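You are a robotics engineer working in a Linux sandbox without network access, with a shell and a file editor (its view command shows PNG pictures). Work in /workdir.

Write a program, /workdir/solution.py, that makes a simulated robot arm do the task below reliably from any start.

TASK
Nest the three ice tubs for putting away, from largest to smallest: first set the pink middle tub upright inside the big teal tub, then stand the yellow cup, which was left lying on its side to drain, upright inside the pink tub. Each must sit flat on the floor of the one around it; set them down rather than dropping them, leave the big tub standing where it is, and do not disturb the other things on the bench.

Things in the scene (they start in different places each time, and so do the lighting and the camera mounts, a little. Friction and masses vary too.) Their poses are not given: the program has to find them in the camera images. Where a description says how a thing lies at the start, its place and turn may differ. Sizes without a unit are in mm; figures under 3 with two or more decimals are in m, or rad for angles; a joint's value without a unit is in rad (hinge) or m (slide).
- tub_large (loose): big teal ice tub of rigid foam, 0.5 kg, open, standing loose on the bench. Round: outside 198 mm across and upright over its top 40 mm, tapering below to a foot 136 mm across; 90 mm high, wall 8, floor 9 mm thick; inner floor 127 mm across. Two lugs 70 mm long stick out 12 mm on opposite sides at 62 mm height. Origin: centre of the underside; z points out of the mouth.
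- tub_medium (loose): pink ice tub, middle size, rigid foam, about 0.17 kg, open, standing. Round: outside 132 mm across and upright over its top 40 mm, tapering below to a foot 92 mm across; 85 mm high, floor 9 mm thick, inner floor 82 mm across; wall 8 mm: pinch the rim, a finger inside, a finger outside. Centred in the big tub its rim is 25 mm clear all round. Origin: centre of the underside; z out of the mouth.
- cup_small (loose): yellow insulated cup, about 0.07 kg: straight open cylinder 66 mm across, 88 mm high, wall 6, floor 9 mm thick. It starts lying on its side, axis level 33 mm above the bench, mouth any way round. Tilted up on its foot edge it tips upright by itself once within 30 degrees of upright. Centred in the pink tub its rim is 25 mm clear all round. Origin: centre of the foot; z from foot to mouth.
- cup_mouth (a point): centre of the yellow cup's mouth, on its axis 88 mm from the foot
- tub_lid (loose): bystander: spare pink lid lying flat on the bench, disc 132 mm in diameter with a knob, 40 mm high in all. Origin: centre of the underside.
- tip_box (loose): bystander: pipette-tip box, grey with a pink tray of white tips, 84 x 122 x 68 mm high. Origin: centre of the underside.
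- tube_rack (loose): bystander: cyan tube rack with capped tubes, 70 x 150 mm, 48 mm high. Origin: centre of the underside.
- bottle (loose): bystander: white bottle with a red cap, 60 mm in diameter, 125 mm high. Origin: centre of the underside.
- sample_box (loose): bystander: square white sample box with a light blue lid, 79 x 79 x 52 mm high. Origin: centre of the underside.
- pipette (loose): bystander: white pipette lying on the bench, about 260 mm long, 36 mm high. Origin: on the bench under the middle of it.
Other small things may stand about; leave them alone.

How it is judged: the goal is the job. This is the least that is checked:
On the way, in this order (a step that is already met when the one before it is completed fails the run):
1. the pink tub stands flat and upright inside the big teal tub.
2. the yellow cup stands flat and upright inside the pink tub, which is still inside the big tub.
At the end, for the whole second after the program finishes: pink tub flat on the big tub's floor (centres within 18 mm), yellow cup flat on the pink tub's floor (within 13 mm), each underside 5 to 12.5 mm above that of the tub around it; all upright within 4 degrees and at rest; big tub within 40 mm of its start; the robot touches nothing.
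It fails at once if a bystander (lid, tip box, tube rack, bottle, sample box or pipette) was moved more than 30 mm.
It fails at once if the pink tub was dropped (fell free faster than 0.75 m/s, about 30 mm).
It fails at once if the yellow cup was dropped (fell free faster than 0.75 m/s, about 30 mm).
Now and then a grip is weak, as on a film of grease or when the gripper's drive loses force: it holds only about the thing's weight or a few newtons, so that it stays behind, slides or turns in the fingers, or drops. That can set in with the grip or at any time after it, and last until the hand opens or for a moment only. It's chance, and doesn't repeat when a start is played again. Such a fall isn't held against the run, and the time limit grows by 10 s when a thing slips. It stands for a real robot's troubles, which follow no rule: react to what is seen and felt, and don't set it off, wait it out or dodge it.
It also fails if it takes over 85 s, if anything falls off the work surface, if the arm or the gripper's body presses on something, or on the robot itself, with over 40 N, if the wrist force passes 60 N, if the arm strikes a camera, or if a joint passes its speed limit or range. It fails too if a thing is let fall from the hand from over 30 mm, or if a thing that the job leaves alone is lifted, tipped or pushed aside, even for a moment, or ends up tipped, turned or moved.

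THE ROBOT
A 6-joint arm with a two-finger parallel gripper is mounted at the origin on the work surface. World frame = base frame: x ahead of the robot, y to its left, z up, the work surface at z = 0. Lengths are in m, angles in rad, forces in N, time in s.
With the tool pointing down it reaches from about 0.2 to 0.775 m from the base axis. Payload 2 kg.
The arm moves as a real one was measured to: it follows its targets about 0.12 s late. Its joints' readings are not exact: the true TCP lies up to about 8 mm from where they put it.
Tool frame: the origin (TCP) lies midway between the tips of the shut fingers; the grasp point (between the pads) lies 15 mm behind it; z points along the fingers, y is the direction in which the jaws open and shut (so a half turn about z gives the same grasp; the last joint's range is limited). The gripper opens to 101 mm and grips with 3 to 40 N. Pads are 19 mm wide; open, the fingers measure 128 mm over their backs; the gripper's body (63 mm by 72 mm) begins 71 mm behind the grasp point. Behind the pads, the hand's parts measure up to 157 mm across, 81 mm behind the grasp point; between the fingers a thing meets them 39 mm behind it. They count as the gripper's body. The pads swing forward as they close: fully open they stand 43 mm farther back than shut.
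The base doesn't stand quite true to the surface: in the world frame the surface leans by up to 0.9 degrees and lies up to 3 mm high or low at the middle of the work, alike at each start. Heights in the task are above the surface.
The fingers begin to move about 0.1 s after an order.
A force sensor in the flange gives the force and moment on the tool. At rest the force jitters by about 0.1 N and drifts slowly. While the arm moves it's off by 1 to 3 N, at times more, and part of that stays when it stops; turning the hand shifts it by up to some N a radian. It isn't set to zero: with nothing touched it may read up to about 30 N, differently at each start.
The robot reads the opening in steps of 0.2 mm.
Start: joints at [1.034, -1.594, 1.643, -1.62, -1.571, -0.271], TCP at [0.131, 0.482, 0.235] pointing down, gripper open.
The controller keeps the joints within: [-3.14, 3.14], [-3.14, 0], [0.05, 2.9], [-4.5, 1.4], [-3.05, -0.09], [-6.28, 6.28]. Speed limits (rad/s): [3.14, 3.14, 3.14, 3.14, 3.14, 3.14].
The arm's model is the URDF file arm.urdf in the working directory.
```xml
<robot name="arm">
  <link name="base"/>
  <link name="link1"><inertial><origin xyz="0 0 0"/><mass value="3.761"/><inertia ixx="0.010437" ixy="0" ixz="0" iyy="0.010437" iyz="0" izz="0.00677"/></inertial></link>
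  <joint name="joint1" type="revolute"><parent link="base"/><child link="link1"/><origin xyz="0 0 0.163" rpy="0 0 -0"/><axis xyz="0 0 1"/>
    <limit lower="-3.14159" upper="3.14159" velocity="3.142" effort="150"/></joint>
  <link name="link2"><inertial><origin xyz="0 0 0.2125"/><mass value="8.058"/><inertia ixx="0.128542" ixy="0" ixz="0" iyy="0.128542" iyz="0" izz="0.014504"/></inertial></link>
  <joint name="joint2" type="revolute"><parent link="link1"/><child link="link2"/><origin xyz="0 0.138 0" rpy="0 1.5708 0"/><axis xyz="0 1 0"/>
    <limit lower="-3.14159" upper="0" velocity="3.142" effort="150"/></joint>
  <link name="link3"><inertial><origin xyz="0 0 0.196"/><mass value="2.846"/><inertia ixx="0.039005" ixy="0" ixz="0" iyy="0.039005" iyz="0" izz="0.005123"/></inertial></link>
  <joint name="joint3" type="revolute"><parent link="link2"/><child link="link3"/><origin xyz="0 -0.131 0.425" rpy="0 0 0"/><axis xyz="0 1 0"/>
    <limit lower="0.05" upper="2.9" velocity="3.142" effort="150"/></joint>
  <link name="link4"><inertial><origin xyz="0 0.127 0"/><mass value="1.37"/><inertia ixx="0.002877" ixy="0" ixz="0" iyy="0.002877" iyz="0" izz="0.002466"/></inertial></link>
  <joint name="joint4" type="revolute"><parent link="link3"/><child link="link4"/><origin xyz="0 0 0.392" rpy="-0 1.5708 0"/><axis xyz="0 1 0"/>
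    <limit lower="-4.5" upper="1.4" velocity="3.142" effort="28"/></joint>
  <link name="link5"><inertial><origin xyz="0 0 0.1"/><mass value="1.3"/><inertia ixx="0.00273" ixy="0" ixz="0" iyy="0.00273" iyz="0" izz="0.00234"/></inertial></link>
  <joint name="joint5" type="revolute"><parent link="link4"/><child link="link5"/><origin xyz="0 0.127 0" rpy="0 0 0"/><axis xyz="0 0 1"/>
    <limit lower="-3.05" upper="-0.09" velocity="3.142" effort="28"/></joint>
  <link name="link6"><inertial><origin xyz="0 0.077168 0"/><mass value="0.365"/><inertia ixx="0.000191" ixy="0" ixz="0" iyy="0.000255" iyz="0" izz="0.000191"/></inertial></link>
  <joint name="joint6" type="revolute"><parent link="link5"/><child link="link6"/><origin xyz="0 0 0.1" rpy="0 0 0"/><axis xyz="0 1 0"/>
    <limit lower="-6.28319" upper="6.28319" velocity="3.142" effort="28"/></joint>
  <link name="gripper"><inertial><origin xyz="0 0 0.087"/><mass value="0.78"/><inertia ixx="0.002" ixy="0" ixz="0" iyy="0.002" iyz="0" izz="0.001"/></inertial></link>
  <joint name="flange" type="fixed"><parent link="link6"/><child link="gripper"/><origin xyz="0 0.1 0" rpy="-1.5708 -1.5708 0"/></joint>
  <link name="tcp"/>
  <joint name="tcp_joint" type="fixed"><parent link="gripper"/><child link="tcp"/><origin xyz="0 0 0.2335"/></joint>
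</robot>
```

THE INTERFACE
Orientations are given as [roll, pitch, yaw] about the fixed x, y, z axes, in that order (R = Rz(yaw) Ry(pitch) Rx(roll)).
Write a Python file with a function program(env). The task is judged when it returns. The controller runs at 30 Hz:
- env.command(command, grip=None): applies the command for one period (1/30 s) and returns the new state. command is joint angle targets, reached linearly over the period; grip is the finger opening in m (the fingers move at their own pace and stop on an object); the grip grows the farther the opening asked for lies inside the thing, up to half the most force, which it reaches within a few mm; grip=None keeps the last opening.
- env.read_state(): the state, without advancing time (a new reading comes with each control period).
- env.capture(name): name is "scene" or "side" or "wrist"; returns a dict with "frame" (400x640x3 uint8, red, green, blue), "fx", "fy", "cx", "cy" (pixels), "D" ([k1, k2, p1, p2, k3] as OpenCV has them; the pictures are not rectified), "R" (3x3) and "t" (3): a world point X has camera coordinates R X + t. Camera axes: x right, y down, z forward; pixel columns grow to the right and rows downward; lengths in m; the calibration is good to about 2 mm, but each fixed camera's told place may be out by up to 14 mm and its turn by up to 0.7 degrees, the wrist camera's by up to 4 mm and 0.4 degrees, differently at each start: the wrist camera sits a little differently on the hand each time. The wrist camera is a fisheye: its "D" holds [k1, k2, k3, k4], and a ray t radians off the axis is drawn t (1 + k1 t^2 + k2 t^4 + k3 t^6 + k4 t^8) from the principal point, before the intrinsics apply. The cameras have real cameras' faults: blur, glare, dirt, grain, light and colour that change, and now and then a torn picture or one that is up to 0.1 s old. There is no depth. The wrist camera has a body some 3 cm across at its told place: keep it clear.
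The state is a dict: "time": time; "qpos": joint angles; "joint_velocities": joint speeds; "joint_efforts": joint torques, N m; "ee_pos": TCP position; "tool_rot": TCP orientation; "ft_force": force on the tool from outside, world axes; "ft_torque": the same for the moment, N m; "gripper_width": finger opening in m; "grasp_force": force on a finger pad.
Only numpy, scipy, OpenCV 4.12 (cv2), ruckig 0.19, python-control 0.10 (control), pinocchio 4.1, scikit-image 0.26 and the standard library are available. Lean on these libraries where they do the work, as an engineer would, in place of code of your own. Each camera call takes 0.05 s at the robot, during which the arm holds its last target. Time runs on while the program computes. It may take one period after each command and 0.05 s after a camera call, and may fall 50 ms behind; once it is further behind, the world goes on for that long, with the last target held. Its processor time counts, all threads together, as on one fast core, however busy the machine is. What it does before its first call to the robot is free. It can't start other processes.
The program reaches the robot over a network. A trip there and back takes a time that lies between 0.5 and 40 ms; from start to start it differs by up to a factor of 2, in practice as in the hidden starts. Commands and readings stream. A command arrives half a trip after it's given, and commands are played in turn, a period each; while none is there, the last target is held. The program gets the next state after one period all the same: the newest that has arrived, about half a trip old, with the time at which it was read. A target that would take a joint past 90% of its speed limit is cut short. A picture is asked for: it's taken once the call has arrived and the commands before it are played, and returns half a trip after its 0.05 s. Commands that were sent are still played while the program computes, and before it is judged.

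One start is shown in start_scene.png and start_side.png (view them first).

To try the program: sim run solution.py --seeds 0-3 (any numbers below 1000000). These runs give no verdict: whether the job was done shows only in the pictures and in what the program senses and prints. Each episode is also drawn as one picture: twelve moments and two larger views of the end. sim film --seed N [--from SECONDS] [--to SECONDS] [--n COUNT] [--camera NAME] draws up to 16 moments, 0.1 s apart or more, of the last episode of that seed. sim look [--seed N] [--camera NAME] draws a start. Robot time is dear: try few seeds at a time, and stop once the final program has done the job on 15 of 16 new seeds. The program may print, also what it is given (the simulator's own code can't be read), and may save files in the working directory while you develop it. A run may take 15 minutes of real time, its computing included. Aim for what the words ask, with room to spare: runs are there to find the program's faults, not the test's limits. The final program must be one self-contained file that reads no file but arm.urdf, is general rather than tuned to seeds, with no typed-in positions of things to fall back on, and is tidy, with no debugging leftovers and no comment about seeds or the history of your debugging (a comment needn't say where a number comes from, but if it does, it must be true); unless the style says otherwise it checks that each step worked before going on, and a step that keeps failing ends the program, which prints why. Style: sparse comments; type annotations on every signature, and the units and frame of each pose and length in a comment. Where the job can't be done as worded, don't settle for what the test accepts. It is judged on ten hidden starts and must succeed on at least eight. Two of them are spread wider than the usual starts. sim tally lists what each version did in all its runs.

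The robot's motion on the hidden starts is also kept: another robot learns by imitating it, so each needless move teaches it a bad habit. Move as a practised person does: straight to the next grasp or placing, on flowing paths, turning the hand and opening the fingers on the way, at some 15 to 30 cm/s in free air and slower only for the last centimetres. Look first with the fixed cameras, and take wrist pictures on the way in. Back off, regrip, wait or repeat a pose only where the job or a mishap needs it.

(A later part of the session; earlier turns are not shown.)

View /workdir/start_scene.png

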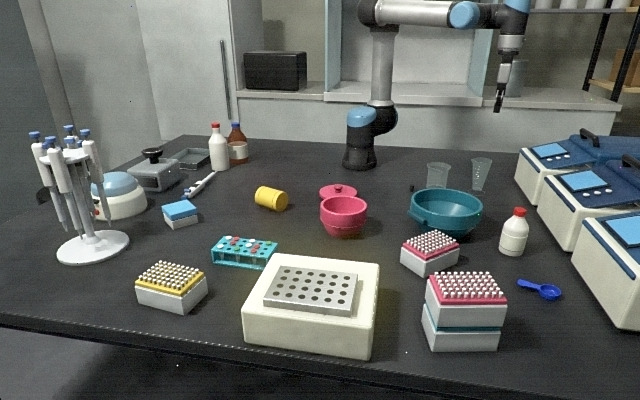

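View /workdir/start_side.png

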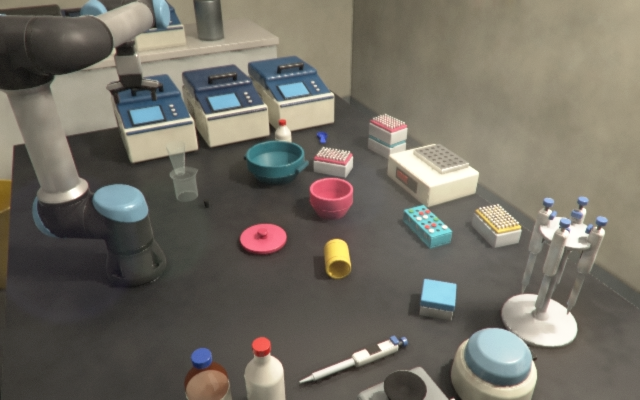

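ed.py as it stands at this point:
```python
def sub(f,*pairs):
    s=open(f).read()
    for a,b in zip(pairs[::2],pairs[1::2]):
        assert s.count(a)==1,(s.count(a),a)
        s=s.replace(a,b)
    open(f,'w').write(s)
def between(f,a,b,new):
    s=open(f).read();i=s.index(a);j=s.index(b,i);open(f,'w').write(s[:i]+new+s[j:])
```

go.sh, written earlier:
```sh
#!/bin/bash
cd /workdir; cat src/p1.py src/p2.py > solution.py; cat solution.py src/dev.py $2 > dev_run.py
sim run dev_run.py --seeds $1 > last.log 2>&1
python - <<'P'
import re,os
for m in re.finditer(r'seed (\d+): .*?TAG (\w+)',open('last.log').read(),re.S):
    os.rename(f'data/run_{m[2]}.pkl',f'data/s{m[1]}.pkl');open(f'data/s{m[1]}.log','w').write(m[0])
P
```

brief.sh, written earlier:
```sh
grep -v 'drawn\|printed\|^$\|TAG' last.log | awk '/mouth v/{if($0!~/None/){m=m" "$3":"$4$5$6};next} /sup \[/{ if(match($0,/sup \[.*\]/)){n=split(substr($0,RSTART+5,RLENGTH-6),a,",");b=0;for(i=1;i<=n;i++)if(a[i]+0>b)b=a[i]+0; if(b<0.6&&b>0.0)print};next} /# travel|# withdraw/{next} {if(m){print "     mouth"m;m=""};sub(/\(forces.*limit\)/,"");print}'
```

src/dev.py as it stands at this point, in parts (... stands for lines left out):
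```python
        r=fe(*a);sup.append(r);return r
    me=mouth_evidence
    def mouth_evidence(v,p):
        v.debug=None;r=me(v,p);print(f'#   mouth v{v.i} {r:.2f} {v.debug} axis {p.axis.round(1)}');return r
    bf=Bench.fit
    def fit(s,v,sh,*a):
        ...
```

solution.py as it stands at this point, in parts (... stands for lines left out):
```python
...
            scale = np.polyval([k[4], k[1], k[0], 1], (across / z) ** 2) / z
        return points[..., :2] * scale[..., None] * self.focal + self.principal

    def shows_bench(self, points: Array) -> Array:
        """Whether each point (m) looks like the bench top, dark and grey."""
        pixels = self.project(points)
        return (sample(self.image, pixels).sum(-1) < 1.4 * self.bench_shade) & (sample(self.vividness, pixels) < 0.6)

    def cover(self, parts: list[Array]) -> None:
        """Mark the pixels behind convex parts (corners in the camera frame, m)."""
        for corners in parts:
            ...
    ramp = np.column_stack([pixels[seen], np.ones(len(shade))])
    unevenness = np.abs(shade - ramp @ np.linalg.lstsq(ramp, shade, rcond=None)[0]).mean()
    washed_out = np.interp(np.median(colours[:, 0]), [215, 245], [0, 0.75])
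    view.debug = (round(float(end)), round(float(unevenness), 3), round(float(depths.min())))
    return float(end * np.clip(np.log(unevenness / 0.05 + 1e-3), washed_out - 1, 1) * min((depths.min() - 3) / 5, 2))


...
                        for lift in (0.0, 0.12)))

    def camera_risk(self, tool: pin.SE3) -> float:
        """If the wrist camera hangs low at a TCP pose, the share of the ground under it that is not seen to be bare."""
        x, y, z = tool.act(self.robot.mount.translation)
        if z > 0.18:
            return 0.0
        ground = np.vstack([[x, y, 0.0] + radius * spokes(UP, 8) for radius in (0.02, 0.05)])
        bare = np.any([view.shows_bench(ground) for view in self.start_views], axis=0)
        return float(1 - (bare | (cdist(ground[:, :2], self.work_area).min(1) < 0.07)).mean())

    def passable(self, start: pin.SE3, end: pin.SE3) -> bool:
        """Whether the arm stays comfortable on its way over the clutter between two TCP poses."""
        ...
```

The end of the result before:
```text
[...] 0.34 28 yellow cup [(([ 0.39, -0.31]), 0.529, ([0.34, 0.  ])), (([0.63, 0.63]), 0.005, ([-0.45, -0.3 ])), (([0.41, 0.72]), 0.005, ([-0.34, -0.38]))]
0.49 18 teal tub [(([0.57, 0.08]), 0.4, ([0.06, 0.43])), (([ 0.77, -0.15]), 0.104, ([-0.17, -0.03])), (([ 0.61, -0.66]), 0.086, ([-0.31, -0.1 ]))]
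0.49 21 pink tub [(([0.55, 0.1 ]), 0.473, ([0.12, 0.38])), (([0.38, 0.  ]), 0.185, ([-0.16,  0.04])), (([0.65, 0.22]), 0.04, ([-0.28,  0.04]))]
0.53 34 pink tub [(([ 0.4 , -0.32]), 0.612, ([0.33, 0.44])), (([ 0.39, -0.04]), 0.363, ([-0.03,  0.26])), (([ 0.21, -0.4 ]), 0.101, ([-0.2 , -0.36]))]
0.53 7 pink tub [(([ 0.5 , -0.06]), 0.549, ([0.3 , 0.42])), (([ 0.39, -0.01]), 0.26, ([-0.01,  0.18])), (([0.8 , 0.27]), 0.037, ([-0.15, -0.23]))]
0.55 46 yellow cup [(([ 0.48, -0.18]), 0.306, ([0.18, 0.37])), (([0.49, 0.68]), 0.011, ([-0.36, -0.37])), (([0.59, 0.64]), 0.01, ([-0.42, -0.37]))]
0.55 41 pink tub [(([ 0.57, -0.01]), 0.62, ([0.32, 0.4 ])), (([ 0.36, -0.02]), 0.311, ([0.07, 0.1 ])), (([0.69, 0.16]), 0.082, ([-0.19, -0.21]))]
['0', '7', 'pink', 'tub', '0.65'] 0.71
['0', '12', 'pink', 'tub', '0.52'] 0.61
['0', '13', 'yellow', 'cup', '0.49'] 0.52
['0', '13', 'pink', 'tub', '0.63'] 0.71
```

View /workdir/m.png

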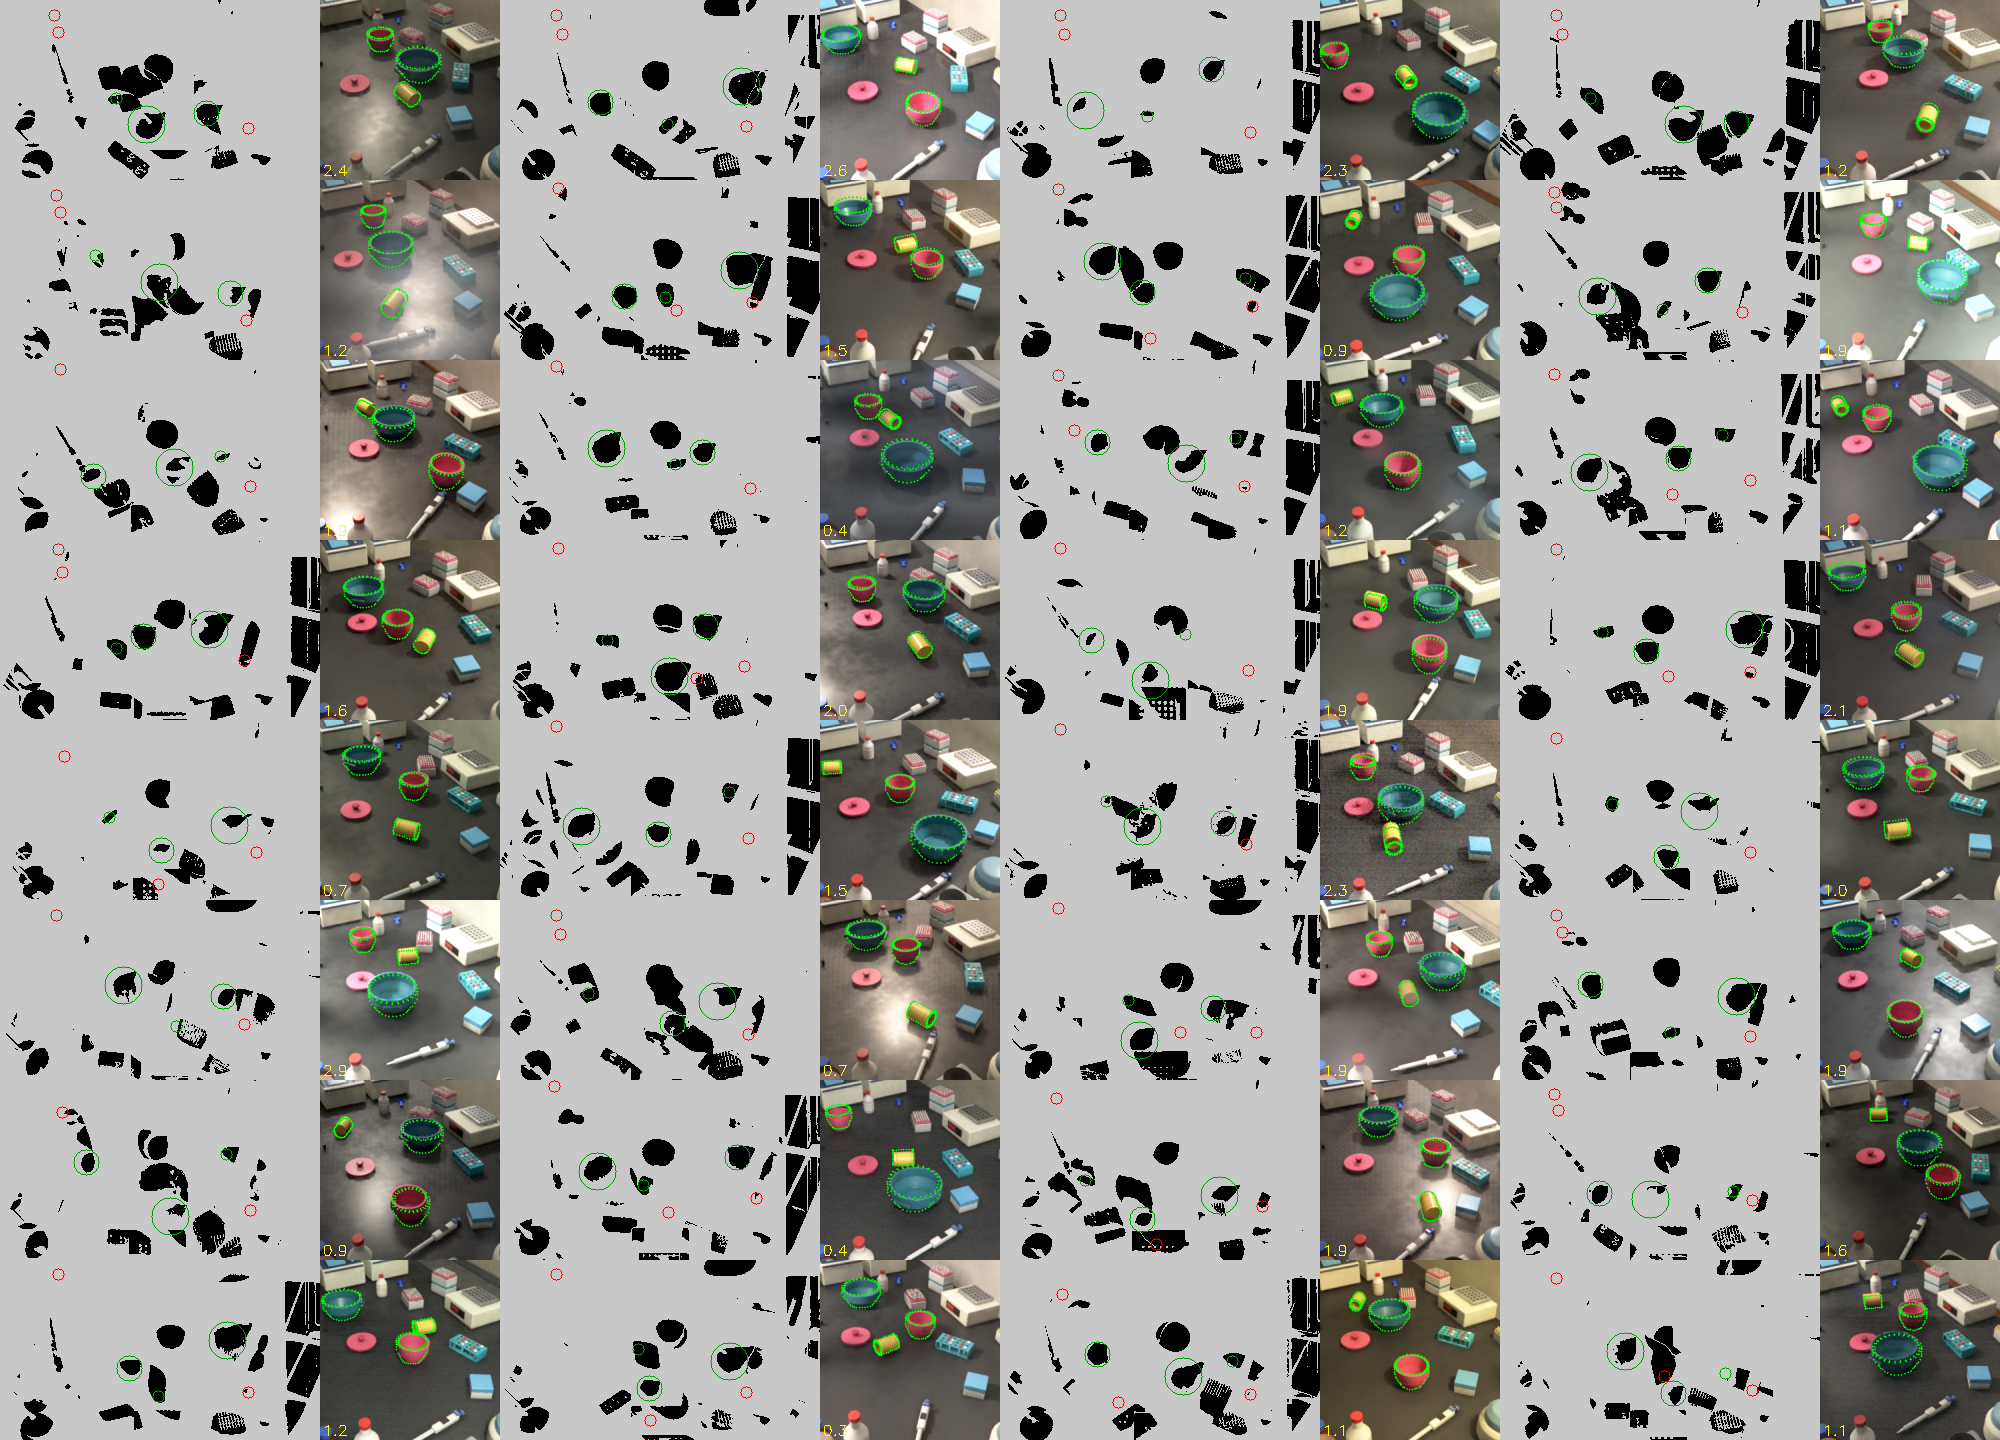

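```bash
cd /workdir; python - <<'E' 2>&1
from ed import *
between('src/p1.py',"    def shows_bench","    def cover(",'''    def shows_equipment(self, points: Array) -> Array:
        """Whether each point (m) looks pale, as the lab equipment does and the bench and tubs do not."""
        pixels = self.project(points)
        return (sample(self.image, pixels).sum(-1) > 1.4 * self.bench_shade) & (sample(self.vividness, pixels) < 0.8)

''')
sub('src/p1.py',"    view.debug = (round(float(end)), round(float(unevenness), 3), round(float(depths.min())))\n","")
sub('src/p2.py',"that is not seen to be bare","that looks taken",
'''        bare = np.any([view.shows_bench(ground) for view in self.start_views], axis=0)
        return float(1 - (bare | (cdist(ground[:, :2], self.work_area).min(1) < 0.07)).mean())
''','''        outside = cdist(ground[:, :2], self.work_area).min(1) > 0.07
        return float(np.mean([view.shows_equipment(ground) & outside for view in self.start_views]))
''')
sub('src/dev.py',"{v.debug} axis","{'x' if r else None} axis")
E
cat src/p1.py src/p2.py > solution.py; awk 'length>120{print FILENAME": "FNR}' solution.py; wc -l solution.py; cat src/p2.py | sed -n '215,$p'
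```

```bash
cd /workdir; sleep 2; cat > src/flip.py <<'E'
_sc=Bench.study_cup
def _s(s):
    had=bool(s.unstudied);_sc(s)
    if had: s.poses[CUP]=Pose(s.poses[CUP].centre,-s.poses[CUP].axis);s.mouth_belief=.4
Bench.study_cup=_s
E
./go.sh 21-23 src/flip.py; bash brief.sh; ./go.sh 28; bash brief.sh; ./go.sh 0; bash brief.sh
```

```text
solution.py: 382
solution.py: 632
solution.py: 899
solution.py: 989
solution.py: 1041
solution.py: 1050
solution.py: 1088
1272 solution.py
    def run(self, leaving: float = 0.0, force: float = BUMP) -> None:
        if self.run_until_touch(force, leaving):
            raise Mishap("the hand met something on its way")

    def close(self, width: float) -> None:
        """Grip a thing of the given width (m)."""
        self.grip = max(width - 0.012, 0.0)
        widths = []
        while len(widths) < 8 or (np.ptp(widths[-3:]) > 0.0003 and len(widths) < 40):
            self.tick()
            widths.append(self.state["gripper_width"])
        if not -0.004 < widths[-1] - width < 0.006:
            raise Mishap(f"the fingers closed to {widths[-1] * 1000:.0f} mm, not {width * 1000:.0f} mm")
        self.held_force = self.state["grasp_force"]
        if self.held_force < self.FIRM_GRIP:
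            raise Mishap("the grip is weak")
        self.held_width, self.was_firm = min(widths[-1], width), True

    def start_opening(self, opening: float) -> None:
        self.held_width, self.grip = None, opening
        self.tick()

    def finish_opening(self) -> None:
        for _ in range(30):
            if self.state["gripper_width"] > self.grip - 0.003:
                return
            self.tick()
        raise Mishap("the fingers do not open")


# ---------------------------------------------------------------- planning

class Handling(NamedTuple):
    """Finger openings, m."""
    approach: float
    held: float
    release: float


HANDLING = {PINK: Handling(0.040, PINK.wall, 0.019), CUP: Handling(0.090, 2 * CUP.radius, 0.074)}
FREE_SPEED, NEAR_SPEED, WARY_SPEED, TOUCH_SPEED = 0.27, 0.15, 0.04, 0.014  # m/s
# Heights (m) allowed for things that are not looked for: between the places where the tubs lay, and elsewhere.
LOW_CLUTTER, HIGH_CLUTTER = 0.068, 0.106
PAD_DEPTH = 0.013  # m behind the fingertips at which things are held
TRAVEL_HEIGHT = 0.118  # m under the hand and its load


class Grasp(NamedTuple):
    tool: pin.SE3  # TCP pose
    awkwardness: float  # worth this much turning of the hand, rad
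    nests: bool  # whether the thing can be stood in a tub from this grasp


def tool_at(point: Array, jaws: Array, fingers: Array, width: float) -> pin.SE3:
    """TCP pose that has the point (m) between the pads at an opening (m)."""
    return pin.SE3(np.column_stack([pin.skew(jaws) @ fingers, jaws, fingers]),
                   point + (PAD_DEPTH + pad_setback(width)) * fingers)


def cup_grasps(pose: Pose) -> Iterator[Grasp]:
    """Grasps across the cup. Taken at a slant near its mouth, a lying cup is stood up by a quarter turn."""
    if abs(pose.axis[2]) > 0.9:
        jaw_lines, slants = spokes(pose.axis, 12), {0: 0.0, 25: 0.5, 135: 0.0}
    else:
        jaw_lines = spokes(pose.axis, 2)
        slants = {45: 0.0, 40: 0.1, 50: 0.3, 55: 0.6, 25: 0.8, 90: 0.0, 70: 0.5, 110: 0.5, 135: 1.0}
    for jaws, (degrees, awkwardness) in itertools.product(jaw_lines, slants.items()):
        slant = np.radians(degrees)
        fingers = min((pin.exp3(side * slant * jaws) @ -pose.axis for side in (-1, 1)), key=lambda v: v[2])
        along = 0.028 * np.sign(90 - degrees) * (abs(90 - degrees) > 30)  # m from the centre
        tool = tool_at(pose.centre + along * pose.axis, jaws, fingers, 2 * CUP.radius)
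        camera_at_mouth = tool.rotation[:, 0] @ pose.axis > 0.5
        yield Grasp(tool, awkwardness + 4.0 * camera_at_mouth, degrees < 60)


def tub_grasps(pose: Pose) -> Iterator[Grasp]:
    """Pinches of the pink tub's rim; slanted ones only if it has tipped."""
    slants = (0.0,) if pose.axis[2] > 0.85 else (0.0, -0.35, 0.35, -0.6, 0.6)
    for outward, side, slant in itertools.product(spokes(pose.axis, 16), (-1, 1), slants):
        point = pose.centre + (PINK.radius - PINK.wall / 2) * outward + (PINK.height / 2 - 0.015) * pose.axis
        fingers = pin.exp3(slant * outward) @ -pose.axis
        yield Grasp(tool_at(point, side * outward, fingers, PINK.wall), 2 * abs(slant), True)


def grasps_of(shape: Shape, pose: Pose) -> list[Grasp]:
    grasps = cup_grasps(pose) if shape == CUP else tub_grasps(pose)
    return [grasp for grasp in grasps if grasp.tool.rotation[2, 2] < -0.6]


def placing(rotation: Array, held: Pose, goal: Pose) -> pin.SE3:
    """TCP pose, turned least from the rotation, that brings a held thing (tool frame) to the goal."""
    rotation = turning(rotation @ held.axis, goal.axis) @ rotation
    return pin.SE3(rotation, goal.centre - rotation @ held.centre)


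def spun(tool: pin.SE3, centre: Array) -> list[pin.SE3]:
    """The TCP pose turned in steps all round the vertical through a centre (m)."""
    spins = [pin.exp3(angle * UP) for angle in np.radians(np.arange(0, 360, 15))]
    return [pin.SE3(spin, centre - spin @ centre) * tool for spin in spins]


def effort(start: pin.SE3, end: pin.SE3) -> float:
    """How far (rad) the wrist turns between two TCP poses."""
    first = to_station(start, 0.0)
    return float(np.linalg.norm(wrap(to_station(end, 0.0)[3:] - first[3:])))


@functools.cache
def hand_points(opening: float) -> Array:
    """Points (m, tool frame) over the fingers and the gripper's body at an opening (m)."""
    points = [np.linspace(part, np.roll(part, 1, 0), 3)[:2].reshape(-1, 3) for part in hand_parts(opening)[1:]]
    body = itertools.product((-0.0315, 0.0, 0.0315), (-0.036, 0.0, 0.036), np.arange(-0.086, -0.24, -0.02))
    return np.vstack(points + [list(body)])


class Bench:
    """What is known of the things on the bench, and where the hand fits between them."""

    def __init__(self, robot: Robot) -> None:
        self.robot = robot
        self.level = 0.0  # m, height of the surface as last seen from the wrist
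        views = [View(robot.env.capture(name), fisheye=False) for name in FIXED_CAMERAS]
        found = {shape: find_on_bench(views, shape, CUP.lying_tilt * (shape == CUP)) for shape in SHAPES}
        self.poses = {shape: pose for shape, (pose, _) in found.items()}
        self.teal_as_seen = found[TEAL][1]  # m, by each fixed camera
        self.vacated: list[Array] = []  # m, places that things were taken from, the latest first
        self.work_area = np.vstack([np.linspace(a.centre[:2], b.centre[:2], 10)
                                    for a, b in itertools.combinations(self.poses.values(), 2)])  # m
        self.bottles = [spot for spot, strength in colour_spots(views, BOTTLE_CAP_HUES, BOTTLE_HEIGHT - 0.007, 0.015, 3)
                        if strength > 0.05 and np.linalg.norm(spot - self.poses[PINK].centre) > 0.12]  # m
        self.start_views = views
        self.dazzled = False  # whether glare hid the thing last looked for
        self.mouth_belief = 0.0
        self.unstudied = views + [robot.first_view]

    def fixed_views(self) -> list[View]:
        """Fresh pictures, their cameras shifted to agree with the wrist camera about the teal tub."""
        views = [View(self.robot.env.capture(name), fisheye=False) for name in FIXED_CAMERAS]
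        for view, seen in zip(views, self.teal_as_seen):
            view.eye += self.poses[TEAL].centre - seen
        return views

    def others(self, shape: Shape) -> dict[Shape, Pose]:
        return {other: pose for other, pose in self.poses.items() if other != shape}

    def on_surface(self, shape: Shape) -> bool:
        apart, _ = cylindrical(self.poses[TEAL], self.poses[shape].centre)
        return shape == TEAL or bool(apart > TEAL.radius + 0.01)

    def resting(self, shape: Shape, place: Array, axis: Array) -> Pose:
        return Pose(np.append(place[:2], self.level + rest_height(shape, axis)), axis)

    def seat(self, shape: Shape, host: Shape) -> Pose:
        """Pose of the shape standing in the middle of the host's floor."""
        return Pose(self.poses[host].centre + (FLOOR + (shape.height - host.height) / 2) * UP, UP)

    def fit(self, view: View, shape: Shape, *spreads: Array) -> Pose | None:
        """The shape's pose in a picture, sought within each spread of the known one until it is clearly seen."""
        prior, others = self.poses[shape], self.others(shape)
        fits: list[tuple[Pose, float]] = []
        for spread, thorough in itertools.product(spreads, (False, True)):
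            if thorough:
                starts = [Pose(prior.centre + spread[:3, :3] @ step, prior.axis) for step in spokes(UP, 6)]
            else:
                starts = [prior, search_near(shape, [view], prior, spread)[0]]
            fits += [fit_edges(view, shape, start, others, prior, spread) for start in starts]
            if not 0.05 < max(support for _, support in fits) < 0.7:
                break
        pose, support = max(fits, key=lambda fit: fit[1])
        return pose if support > 0.58 else None

    def measure(self, view: View, shape: Shape, shift: float) -> bool:
        """Update the pose of a resting shape that is known to about shift (m)."""
        pose = self.fit(view, shape, spread_of(shift, 0.004, 0.004 if self.on_surface(shape) else 0.03, 0.12))
        if pose is not None:
            self.poses[shape] = pose
            if shape == CUP:
                self.weigh_mouth(view, pose)
            elif self.on_surface(shape):
                self.level = float(pose.centre[2] - rest_height(shape, pose.axis))
        return pose is not None

    def locate(self, view: View, shape: Shape, shift: float, landmarks: list[Shape]) -> bool:
        """Measure the shape or, if glare hides it, correct its place by that of a landmark."""
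        self.dazzled = not self.measure(view, shape, shift)
        if not self.dazzled:
            return True
        known = self.poses[shape]
        if not in_glare(view, shape, known):
            return False
        for landmark in sorted(landmarks, key=lambda other: np.linalg.norm(self.poses[other].centre - known.centre)):
            before = self.poses[landmark].centre
            if self.measure(view, landmark, shift):
                self.poses[shape] = Pose(known.centre + self.poses[landmark].centre - before, known.axis)
                break
        return True

    def weigh_mouth(self, view: View, seen: Pose) -> None:
        """Add a picture's evidence on which end of the cup is open, and turn the known pose round if need be."""
        known = self.poses[CUP]
        belief = self.mouth_belief + mouth_evidence(view, seen) * np.sign(seen.axis @ known.axis)
        if belief < 0:
            self.poses[CUP] = Pose(known.centre, -known.axis)
        self.mouth_belief = min(abs(belief), 3.0)

    def study_cup(self) -> None:
        """Find the cup's open end in the pictures taken so far."""
        for view in self.unstudied:
            pose = self.fit(view, CUP, spread_of(0.018, 0.003, 0.004, 0.15))
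            if pose is not None:
                self.poses[CUP] = Pose(self.poses[CUP].centre, unit(self.poses[CUP].axis + pose.axis * [1, 1, 0]))
                self.weigh_mouth(view, pose)
        self.unstudied = []

    def identify(self, shape: Shape, views: list[View]) -> Pose:
        """Where and how a shape has come to rest. The last of the views is the wrist's."""
        places = [spot for spot, _ in colour_spots(views[:-1], shape.hues, 0.05, shape.radius, 2)]
        places += [self.poses[shape].centre, self.poses[TEAL].centre + 0.02 * UP]
        self.poses[shape], _ = max((search_any_way_up(shape, views, place) for place in places), key=lambda fit: fit[1])
        centre, axis = self.poses[shape]
        guesses = [(Pose(centre, way_up), spread_of(0.006, 0.006, 0.25, 0.25), 0.0) for way_up in (axis, -axis, UP)]
        if self.on_surface(shape):
            lying = np.sin(shape.lying_tilt) * spokes(UP, 3) + np.cos(shape.lying_tilt) * UP
            guesses += [(self.resting(shape, centre, way_up), spread_of(0.010, 0.003, 0.004, 0.7), 0.1)
                        for way_up in (UP, *lying)]
        else:
            guesses.append((self.seat(shape, HOSTS[shape]), spread_of(0.008, 0.002, 0.01, 0.01), 0.05))
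        rated = []
        for guess, spread, stability in guesses:
            rough, fill = search_near(shape, views, guess, spread)
            closer, _ = search_near(shape, views[-1:], rough, 0.4 * spread)
            for start in (rough, closer):
                pose, support = fit_edges(views[-1], shape, start, self.others(shape), rough, spread)
                rated.append((support + fill + stability, pose))
        return max(rated, key=lambda rating: rating[0])[1]

    def adopt(self, shape: Shape, views: list[View]) -> None:
        """After a mishap with the shape, measure the others again and settle which end of the cup is open."""
        pose = self.poses[shape]
        for other in self.others(shape):
            self.measure(views[-1], other, 0.010)
        if shape == CUP:
            self.poses[CUP] = Pose(pose.centre, pose.axis if pose.axis[2] > 0 else -pose.axis)
            self.mouth_belief = 0.0
            for view in views:
                self.weigh_mouth(view, self.fit(view, CUP, spread_of(0.008, 0.003, 0.03, 0.03)) or pose)

    def bottle_tops(self, points: Array) -> Array:
        """Height (m) of a bottle under or close beside each point, else 0."""
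        near = [np.linalg.norm((points - spot)[:, :2], axis=1) < 0.065 for spot in self.bottles]
        return BOTTLE_HEIGHT * np.any(near, axis=0) + np.zeros(len(points))

    def hand_at(self, tool: pin.SE3, opening: float) -> Array:
        """Points (m) over the hand and the underside of its camera."""
        camera = tool.act(self.robot.mount.translation) - 0.018 * UP
        return np.vstack([transformed(tool, hand_points(opening)), camera + 0.015 * spokes(UP, 4)])

    def fits(self, tool: pin.SE3, opening: float, shape: Shape, centre: Array, margin: float) -> bool:
        """Whether the hand, at work on the shape at a centre (m), is a margin (m) clear of all else."""
        points = self.hand_at(tool, opening)
        away = np.linalg.norm((points - centre)[:, :2], axis=1)
        outside = (away > 0.15) & (cdist(points[:, :2], self.work_area).min(1) > 0.09)
        tops = np.max([self.bottle_tops(points) * (away > 0.08), LOW_CLUTTER * (away > 0.115), HIGH_CLUTTER * outside], 0)
        camera = self.robot.mount.translation
        return ((points[:, 2] - self.level - tops).min() > min(margin, 0.0)
                and all(shell_distance(*other, points).min() > margin for other in self.others(shape).items())
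                and all(self.robot.kinematics.comfortable(shifted(tool, lift * UP), camera, 0.45 if margin > 0 else 0.3)
                        for lift in (0.0, 0.12)))

    def camera_risk(self, tool: pin.SE3) -> float:
        """If the wrist camera hangs low at a TCP pose, the share of the ground under it that looks taken."""
        x, y, z = tool.act(self.robot.mount.translation)
        if z > 0.18:
            return 0.0
        ground = np.vstack([[x, y, 0.0] + radius * spokes(UP, 8) for radius in (0.02, 0.05)])
        outside = cdist(ground[:, :2], self.work_area).min(1) > 0.07
< truncated lines 285-352 >
..._from = self.bench.poses[PINK]  # the load's pose at the last grasp

    def headroom(self, tool: pin.SE3, shape: Shape) -> float:
        """How far (m) the hand and its load are above the height at which they may travel."""
        points = self.bench.hand_at(tool, HANDLING[shape].held)
        if self.robot.holds():
            load = self.held.moved(tool)
            points = np.vstack([points] + [load.centre + along * load.axis + radius * spokes(load.axis, 12)
                                           for radius, along in rings(shape)])
        tallest = max(pose.centre[2] + rest_height(other, -pose.axis) for other, pose in self.bench.others(shape).items())
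        floor = max(self.bench.level + TRAVEL_HEIGHT, tallest + 0.02)
        return float((points[:, 2] - np.maximum(floor, self.bench.bottle_tops(points) + 0.02)).min())

    def travel(self, tool: pin.SE3, way_out: Array, shape: Shape) -> None:
        """Head for the point over the clutter on the way out from a TCP pose; returns just before arriving."""
        robot = self.robot
        hover = shifted(tool, max(-self.headroom(tool, shape), 0.03) * way_out / way_out[2])
        start, end = robot.goal, to_station(hover, robot.goal[3])
        cruise = max(end[2], *(s[2] - self.headroom(to_pose(s), shape) for s in np.linspace(start, end, 9)))
        too_low = -self.headroom(robot.target, shape)
        delay = max(robot.rise(too_low, FREE_SPEED) - 0.5, 0.0) if too_low > 0.002 else 0.0
        cruise_change = cruise - robot.goal[2]
        arrival = robot.add_stroke((end - start) * [1, 1, 0, 1, 1, 1], FREE_SPEED, delay)
        robot.rise(cruise_change, FREE_SPEED, delay, (arrival - delay) * (0.5 if cruise_change > 0 else 1.0))
        robot.rise(end[2] - cruise, FREE_SPEED, max(arrival - 0.6, (arrival + delay) / 2))
        robot.run(leaving=0.3)

    def aim(self, shape: Shape, tool: pin.SE3, shift: float) -> pin.SE3:
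        """Take a wrist picture and move a grasp along with the shape, known to about shift (m)."""
        before = self.bench.poses[shape]
        for _ in range(3):
            view, _ = self.robot.look()
            if self.bench.locate(view, shape, shift, list(self.bench.others(shape))):
                break
            self.robot.run()
        else:
            raise Mishap(f"the {shape.name} is not where it was seen")
        if shape == PINK:
            self.bench.unstudied.append(view)
        after = self.bench.poses[shape]
        if after.axis @ before.axis < 0:
            raise Mishap("the cup's mouth is at its other end")
        turn = turning(before.axis, after.axis)
        return pin.SE3(turn, after.centre - turn @ before.centre) * tool

    def grasp(self, shape: Shape, tool: pin.SE3) -> None:
        robot, bench = self.robot, self.bench
        robot.steer(tool, NEAR_SPEED if bench.on_surface(shape) and not bench.dazzled else WARY_SPEED)
        robot.run(leaving=0.07, force=10.0)
        robot.close(HANDLING[shape].held)
        self.taken_at, self.taken_from = tool, bench.poses[shape]
        self.held = self.taken_from.moved(tool.inverse())
        if bench.on_surface(shape):
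            bench.vacated.insert(0, self.taken_from.centre)

    def pick(self, shape: Shape, tool: pin.SE3, opening: float) -> None:
        robot = self.robot
        robot.grip = opening
        way_out = -tool.rotation[:, 2]
        if not (self.bench.on_surface(shape)
                and all(self.bench.fits(shifted(tool, back * way_out), opening, shape,
                                        self.bench.poses[shape].centre + back * way_out, 0.004) for back in (0.05, 0.13))):
            way_out = UP
        self.travel(tool, way_out, shape)
        tool = self.aim(shape, tool, 0.015)
        robot.steer(shifted(tool, 0.038 * way_out), NEAR_SPEED, at_least=0.7)
        robot.run(leaving=0.25, force=10.0)
        self.grasp(shape, self.aim(shape, tool, 0.006))

    def lower(self, tool: pin.SE3) -> bool:
        """Bring the load down until it is felt to stand, at most a little below a TCP pose; false if it caught early."""
        robot = self.robot
        slow_from = float(np.clip(robot.goal[2] - tool.translation[2], 0.0, 0.008))  # m
        arrival = robot.steer(shifted(tool, slow_from * UP), WARY_SPEED if self.bench.dazzled else NEAR_SPEED)
        creep = robot.rise(-slow_from - 0.009, TOUCH_SPEED, delay=max(arrival - 0.25, 0.0))
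        if not robot.run_until_touch(7.0, leaving=creep - arrival):
            robot.run_until_touch(3.0)
        return robot.goal[2] < tool.translation[2] + 0.012

    def let_go(self, shape: Shape, opening: float) -> None:
        self.bench.poses[shape] = self.held.moved(self.robot.target)
        self.robot.start_opening(opening)
        self.bench.study_cup()
        self.robot.finish_opening()

    def lay_cup(self) -> None:
        """Lay the held cup down, turned so that its mouth can be reached, and leave the open fingers round it."""
        robot, bench = self.robot, self.bench
        tool = bench.laying_pose(robot.target, self.held)
        if tool is None:
            self.put_back(CUP)
            raise Mishap("there is no room to turn the cup")
        centre = self.held.moved(tool).centre
        sweep = np.linspace(robot.goal, to_station(tool, robot.goal[3]), 7)
        if (np.linalg.norm(centre - self.held.moved(robot.target).centre) < 0.015
                and all(bench.fits(to_pose(station), HANDLING[CUP].held, CUP, centre, 0.008) for station in sweep)):
            robot.rise(0.015, NEAR_SPEED)
            robot.steer(shifted(tool, 0.015 * UP), FREE_SPEED, delay=0.2)
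            robot.run(leaving=0.4)
        else:
            self.travel(tool, UP, CUP)
        self.lower(tool)
        self.let_go(CUP, HANDLING[CUP].approach)

    def put_back(self, shape: Shape) -> None:
        """Set the load down where it was taken from."""
        rotation = self.taken_at.rotation
        axis = rotation @ self.held.axis
        goal = Pose(self.taken_from.centre + (rest_height(shape, axis) - rest_height(shape, self.taken_from.axis)) * UP, axis)
        tool = placing(rotation, self.held, goal)
        if np.linalg.norm((goal.centre - self.held.moved(self.robot.target).centre)[:2]) > 0.03:
            self.travel(tool, UP, shape)
        self.lower(tool)
        self.let_go(shape, HANDLING[shape].release)

    def fetch(self, shape: Shape, host: Shape) -> None:
        """Get the shape into the hand so that it can be stood in the host, with less room to spare if need be."""
        bench = self.bench
        if shape == CUP:
            bench.study_cup()
        openings = np.linspace(HANDLING[shape].approach, HANDLING[shape].release, 3)
        for opening, margin in zip(openings, (0.007, 0.003, -0.002)):  # m
            tool = bench.nesting_grasp(shape, host, opening, margin)
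            if tool is not None:
                self.pick(shape, tool, opening)
                return
            grasp = next(bench.usable_grasps(shape, opening, margin, nests=False), None)
            if grasp is not None:
                self.pick(CUP, grasp.tool, opening)
                self.lay_cup()
                self.regrasp_cup()
                return
        raise Mishap("it lies so that it cannot be grasped")

    def regrasp_cup(self) -> None:
        robot = self.robot
        tool = self.bench.nesting_grasp(CUP, PINK, HANDLING[CUP].approach, 0.003)
        if tool is None:
            raise Mishap("its mouth is still out of reach")
        if angle_between(tool.rotation[:, 1], robot.target.rotation[:, 1]) < 0.2:
            robot.steer(shifted(tool, 0.005 * UP), FREE_SPEED)
            robot.run(leaving=0.15, force=10.0)
            self.grasp(CUP, self.aim(CUP, tool, 0.006))
        else:
            self.pick(CUP, tool, HANDLING[CUP].approach)

    def measure_load(self, view: View, tool: pin.SE3, shape: Shape) -> bool:
        """Update how the shape sits in the hand, from a picture taken at a TCP pose."""
        bench = self.bench
        bench.poses[shape] = expected = self.held.moved(tool)
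        pads = tool.act(-(PAD_DEPTH + pad_setback(HANDLING[shape].held)) * UP)
        spreads = []
        for slide, swing in ((0.003, 0.03), (0.008, 0.5)):  # m, rad; it swings most easily about the jaws' line
            turns = tool.rotation * swing * ([0.15, 1.0, 0.15] if shape == CUP else [0.6, 1.0, 0.3])
            spreads.append(np.block([[slide * np.eye(3), pin.skew(pads - expected.centre) @ turns],
                                     [np.zeros((3, 3)), turns]]))
        load = bench.fit(view, shape, *spreads)
        if load is None:
            return in_glare(view, shape, expected)
        bench.poses[shape] = load
        if shape == CUP:
            bench.weigh_mouth(view, load)
        self.held = bench.poses[shape].moved(tool.inverse())
        return True

    def line_up(self, shape: Shape, host: Shape, tool: pin.SE3, shift: float) -> pin.SE3:
        """Measure the load and its host, known to about shift (m), in one picture; returns the corrected TCP pose."""
        bench = self.bench
        landmarks = [other for other in SHAPES if other not in (shape, host)]
        for doubt in (1, 2, 3):
            view, seen_from = self.robot.look()
            if self.measure_load(view, seen_from, shape) and bench.locate(view, host, doubt * shift, landmarks):
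                break
            self.robot.run()
        else:
            raise Mishap(f"the {shape.name} and the {host.name} cannot both be made out")
        if shape == PINK:
            bench.unstudied.append(view)
        seat = bench.seat(shape, host)
        lined_up = placing(tool.rotation, self.held, seat)
        if (angle_between(tool.rotation @ self.held.axis, UP) > 0.2
                or not bench.fits(lined_up, HANDLING[shape].release, shape, seat.centre, -0.008)):
            raise Mishap("it does not sit in the fingers as planned")
        return lined_up

    def deliver(self, shape: Shape, host: Shape) -> None:
        robot, bench = self.robot, self.bench
        tool = bench.nesting_pose(shape, host, robot.target, self.held, -0.001)
        if tool is None:
            if shape == CUP:
                self.lay_cup()
            else:
                self.put_back(shape)
            raise Mishap(f"the {shape.name} does not fit into the {host.name} as it is held")
        self.travel(tool, UP, shape)
        tool = self.line_up(shape, host, tool, 0.015 if host == TEAL else 0.008)
        robot.steer(shifted(tool, (host.height - FLOOR - 0.005) * UP), NEAR_SPEED, at_least=0.7)
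        robot.run(leaving=0.25, force=10.0)
        if not self.lower(self.line_up(shape, host, tool, 0.006)):
            raise Mishap("it caught on something on the way down")
        self.let_go(shape, HANDLING[shape].release)

    def is_nested(self, shape: Shape, host: Shape) -> bool:
        pose = self.bench.poses[shape]
        aside, above = cylindrical(self.bench.seat(shape, host), pose.centre)
        return aside < (0.015 if shape == PINK else 0.009) and above < 0.015 and angle_between(pose.axis, UP) < 0.055

    def withdraw(self, shape: Shape, host: Shape) -> None:
        """Rise clear, and check on the way that the shape stands in its host."""
        robot = self.robot
        robot.rise(max(-self.headroom(robot.target, shape), 0.065), FREE_SPEED)
        for leaving in (0.27, 0.0, 0.0):
            robot.run(leaving)
            view, _ = robot.look()
            if self.bench.locate(view, shape, 0.004, []):
                for outer in SHAPES[:SHAPES.index(shape)]:
                    self.bench.measure(view, outer, 0.005)
                if self.is_nested(shape, host):
                    return
        raise Mishap(f"the {shape.name} is not seen to stand flat in the {host.name}")

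    def find_again(self, shape: Shape) -> None:
        """Find a shape that may have fallen anywhere and any way up, once it has stopped rolling."""
        robot, bench = self.robot, self.bench
        for _ in range(15):
            before = bench.poses[shape].centre
            views = bench.fixed_views() + [robot.look()[0]]
            bench.poses[shape] = pose = bench.identify(shape, views)
            if np.linalg.norm(pose.centre - before) > 0.007:
                continue
            if np.linalg.norm((pose.centre - robot.target.translation)[:2]) < 0.1 and views[-1].eye[2] > 0.22:
                break
            x, y, z = pose.centre
            self.travel(to_pose(np.array([np.clip(np.hypot(x, y), 0.25, 0.74), np.arctan2(y, x), z,
                                          robot.goal[3], 0.0, 0.0])), UP, shape)
            robot.run()
        bench.adopt(shape, views)

    def recover(self, shape: Shape, host: Shape) -> None:
        """Stop, and find out where the shape now is, in the hand or out of it."""
        robot, bench = self.robot, self.bench
        robot.brake()
        while robot.holds() and robot.slack_periods:
            robot.tick()
        if robot.holds():
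            self.measure_load(*robot.look(), shape)
        if robot.holds() and not robot.grips_firmly:
            back, on = (np.linalg.norm((pose.centre - bench.poses[shape].centre)[:2])
                        for pose in (self.taken_from, bench.poses[host]))
            if back < max(on, 0.03):
                self.put_back(shape)
        if not robot.holds():
            robot.start_opening(max(robot.grip, HANDLING[shape].release))
            robot.finish_opening()
            robot.rise(max(-self.headroom(robot.target, shape), 0.0), NEAR_SPEED)
            robot.run()
            self.find_again(shape)

    def next_step(self) -> tuple[Shape, Shape] | None:
        return next((step for step in HOSTS.items() if not self.is_nested(*step)), None)

    def nest_all(self) -> None:
        mishaps: collections.Counter[Shape] = collections.Counter()
        step, upset = self.next_step(), False
        while step is not None:
            try:
                if upset:
                    self.recover(*step)
                    upset = False
                else:
                    if not self.robot.holds():
                        self.fetch(*step)
                    self.deliver(*step)
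                    self.withdraw(*step)
                if not self.robot.holds():
                    step = self.next_step()
            except Mishap as mishap:
                shape, host = step
                print(f"Trouble with the {shape.name}: {mishap}.")
                upset = True
                mishaps[shape] += 1
                if mishaps[shape] == self.ATTEMPTS:
                    raise Mishap(f"the {shape.name} could not be put into the {host.name}") from mishap
        self.robot.run()


def program(env: Any) -> None:
    cv2.setNumThreads(1)
    try:
        Job(env).nest_all()
        print("Done: the three tubs are nested.")
    except Mishap as mishap:
        print(f"Stopped: {mishap}.")
```

```text
seed 21: ran (38.71 s, 1.52 s of it while the program computed)
  peaks : {'wrist_N': 12.21, 'joint_speed': 0.47}
    # grasp 3.58-4.67 [ 0.57  0.07  0.05 -0.07 -0.   -0.  ] w 0.0088 f 18.0
    # lower 8.06-9.29 [ 0.53 -0.87  0.06 -0.17  0.02  0.  ] contact at 1.5 mm
     mouth v1:-0.80xaxis v2:0.30xaxis v0:1.08xaxis v3:-0.31xaxis v4:-0.03xaxis v5:1.28xaxis v6:1.14xaxis v8:-0.15xaxis v9:-0.83xaxis
    Trouble with the yellow cup: the cup's mouth is at its other end.
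     mouth v10:0.52xaxis v11:-0.15xaxis v12:-0.41xaxis
    # find_again 15.43-15.98 [ 0.71  0.5   0.11  1.54 -0.79  0.  ] Pose(centre=array([0.6029, 0.37  , 0.0294]), axis=array([ 0.4461, -0.895 , -0.0053]))
     mouth v13:-1.04xaxis
    Trouble with the yellow cup: the cup's mouth is at its other end.
     mouth v17:-0.78xaxis v18:0.04xaxis v19:0.10xaxis
    # find_again 16.96-19.39 [0.71 0.55 0.13 1.64 0.   0.  ] Pose(centre=array([0.6046, 0.3682, 0.0301]), axis=array([-0.4533,  0.8913, -0.0074]))
     mouth v20:0.06xaxis v21:0.46xaxis
    # grasp 22.35-23.38 [ 0.71  0.54  0.    4.63 -0.01  0.  ] w 0.0644 f 24.4
    # lower 27.22-28.12 [ 0.71  0.54  0.   -0.6   0.    0.  ] contact at -0.3 mm
    # lay_cup 23.38-28.45 [ 0.71  0.54  0.   -0.6   0.    0.  ] 
    # grasp 29.77-30.48 [ 0.7   0.55  0.01 -0.61 -0.79  0.  ] w 0.0644 f 27.6
    # lower 34.83-36.23 [ 0.53 -0.75  0.07 -0.62  0.81  0.  ] contact at -1.1 mm
     mouth v25:1.88xaxis
    Done: the three tubs are nested.
seed 22: ran (22.61 s, 0.46 s of it while the program computed)
  peaks : {'wrist_N': 7.74, 'joint_speed': 0.44}
    # grasp 3.98-5.08 [ 0.69  0.03  0.06 -0.03 -0.    0.  ] w 0.0074 f 18.0
    # lower 8.24-9.51 [ 0.52 -0.66  0.06 -0.13  0.02 -0.01] contact at 1.2 mm
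     mouth v1:-0.14xaxis v0:0.59xaxis v3:0.44xaxis v4:0.43xaxis
    # grasp 13.88-14.91 [ 0.55  0.57  0.01  2.66 -0.79 -0.  ] w 0.0644 f 23.3
    # lower 18.96-20.16 [ 0.53 -0.79  0.07  2.71  0.79 -0.  ] contact at 1.5 mm
    #  21.03 v12 yellow cup [ 0.3698 -0.3631  0.0595] d[-0.7  0.5 -1. ] tilt 1.2 da 1.2 sup [0.56, 0.56, 0.57, 0.46, 0.57, 0.57, 0.57, 0.58]
     mouth v12:2.00xaxis
    Done: the three tubs are nested.
seed 23: ran (23.98 s, 1.3 s of it while the program computed)
  peaks : {'wrist_N': 4.72, 'joint_speed': 0.5}
    # grasp 3.17-4.24 [ 0.61  0.28  0.06  0.12 -0.   -0.  ] w 0.0088 f 17.7
    # lower 6.63-7.63 [ 0.72 -0.05  0.07  0.18  0.02  0.01] contact at 4.7 mm
     mouth v1:-0.30xaxis v2:1.22xaxis v0:0.46xaxis v3:1.72xaxis v4:1.57xaxis v5:1.14xaxis v6:2.00xaxis v8:-0.69xaxis
    Trouble with the yellow cup: the cup's mouth is at its other end.
     mouth v12:-0.25xaxis v13:1.23xaxis v14:0.26xaxis
    # find_again 10.46-13.01 [ 0.62 -0.69  0.11 -1.22  0.    0.  ] Pose(centre=array([ 0.4808, -0.3909,  0.0327]), axis=array([-0.1808, -0.9835, -0.0088]))
    # grasp 16.18-17.21 [ 0.63 -0.7   0.02 -4.2  -0.79  0.  ] w 0.0646 f 22.5
    # lower 20.33-21.53 [ 0.72  0.01  0.07 -4.13  0.74 -0.  ] contact at 1.5 mm
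     mouth v19:1.94xaxis
    Done: the three tubs are nested.
3 run
seed 28: ran (27.11 s, 0.39 s of it while the program computed)
  peaks : {'wrist_N': 10.25, 'joint_speed': 0.48}
    # grasp 4.66-5.76 [ 0.61 -0.41  0.05  0.02 -0.   -0.  ] w 0.0086 f 19.5
    # lower 9.50-10.80 [0.59 0.61 0.06 0.05 0.02 0.01] contact at 0.8 mm
     mouth v1:1.46xaxis
    # grasp 14.88-15.97 [ 0.58  0.02  0.    3.12 -0.    0.  ] w 0.0646 f 23.2
    # lower 17.21-17.88 [ 0.58  0.02  0.    1.81 -0.    0.  ] contact at 2.9 mm
    # lay_cup 15.97-18.21 [ 0.58  0.02  0.    1.81 -0.    0.  ] 
    # grasp 19.53-20.17 [ 0.58  0.    0.01  1.82 -0.79  0.  ] w 0.0646 f 23.1
    # lower 23.29-24.66 [0.6  0.68 0.07 1.93 0.79 0.  ] contact at -0.9 mm
    Done: the three tubs are nested.
1 run
seed 0: ran (22.88 s, 0.44 s of it while the program computed)
  peaks : {'wrist_N': 13.96, 'joint_speed': 0.45}
    # grasp 2.12-3.19 [ 0.51  0.73  0.05  0.06 -0.    0.  ] w 0.0090 f 17.3
    # lower 7.20-8.33 [ 0.53 -0.62  0.06  0.1   0.01 -0.  ] contact at 3.0 mm
     mouth v1:0.07xaxis v0:1.83xaxis v3:0.68xaxis v4:1.79xaxis v5:0.33xaxis
    # grasp 10.81-11.84 [ 0.51 -0.25  0.01 -0.54 -0.   -0.  ] w 0.0644 f 22.3
    # lower 12.71-13.44 [ 0.51 -0.25  0.01 -1.32  0.   -0.  ] contact at 2.0 mm
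    # lay_cup 11.84-13.78 [ 0.51 -0.25  0.01 -1.32  0.   -0.  ] 
    # grasp 15.10-15.77 [ 0.5  -0.24  0.01 -1.32 -0.79  0.  ] w 0.0644 f 25.1
    # lower 18.86-20.36 [ 0.54 -0.71  0.07 -1.64  0.8  -0.  ] contact at -2.9 mm
     mouth v13:1.69xaxis
    Done: the three tubs are nested.
1 run
```

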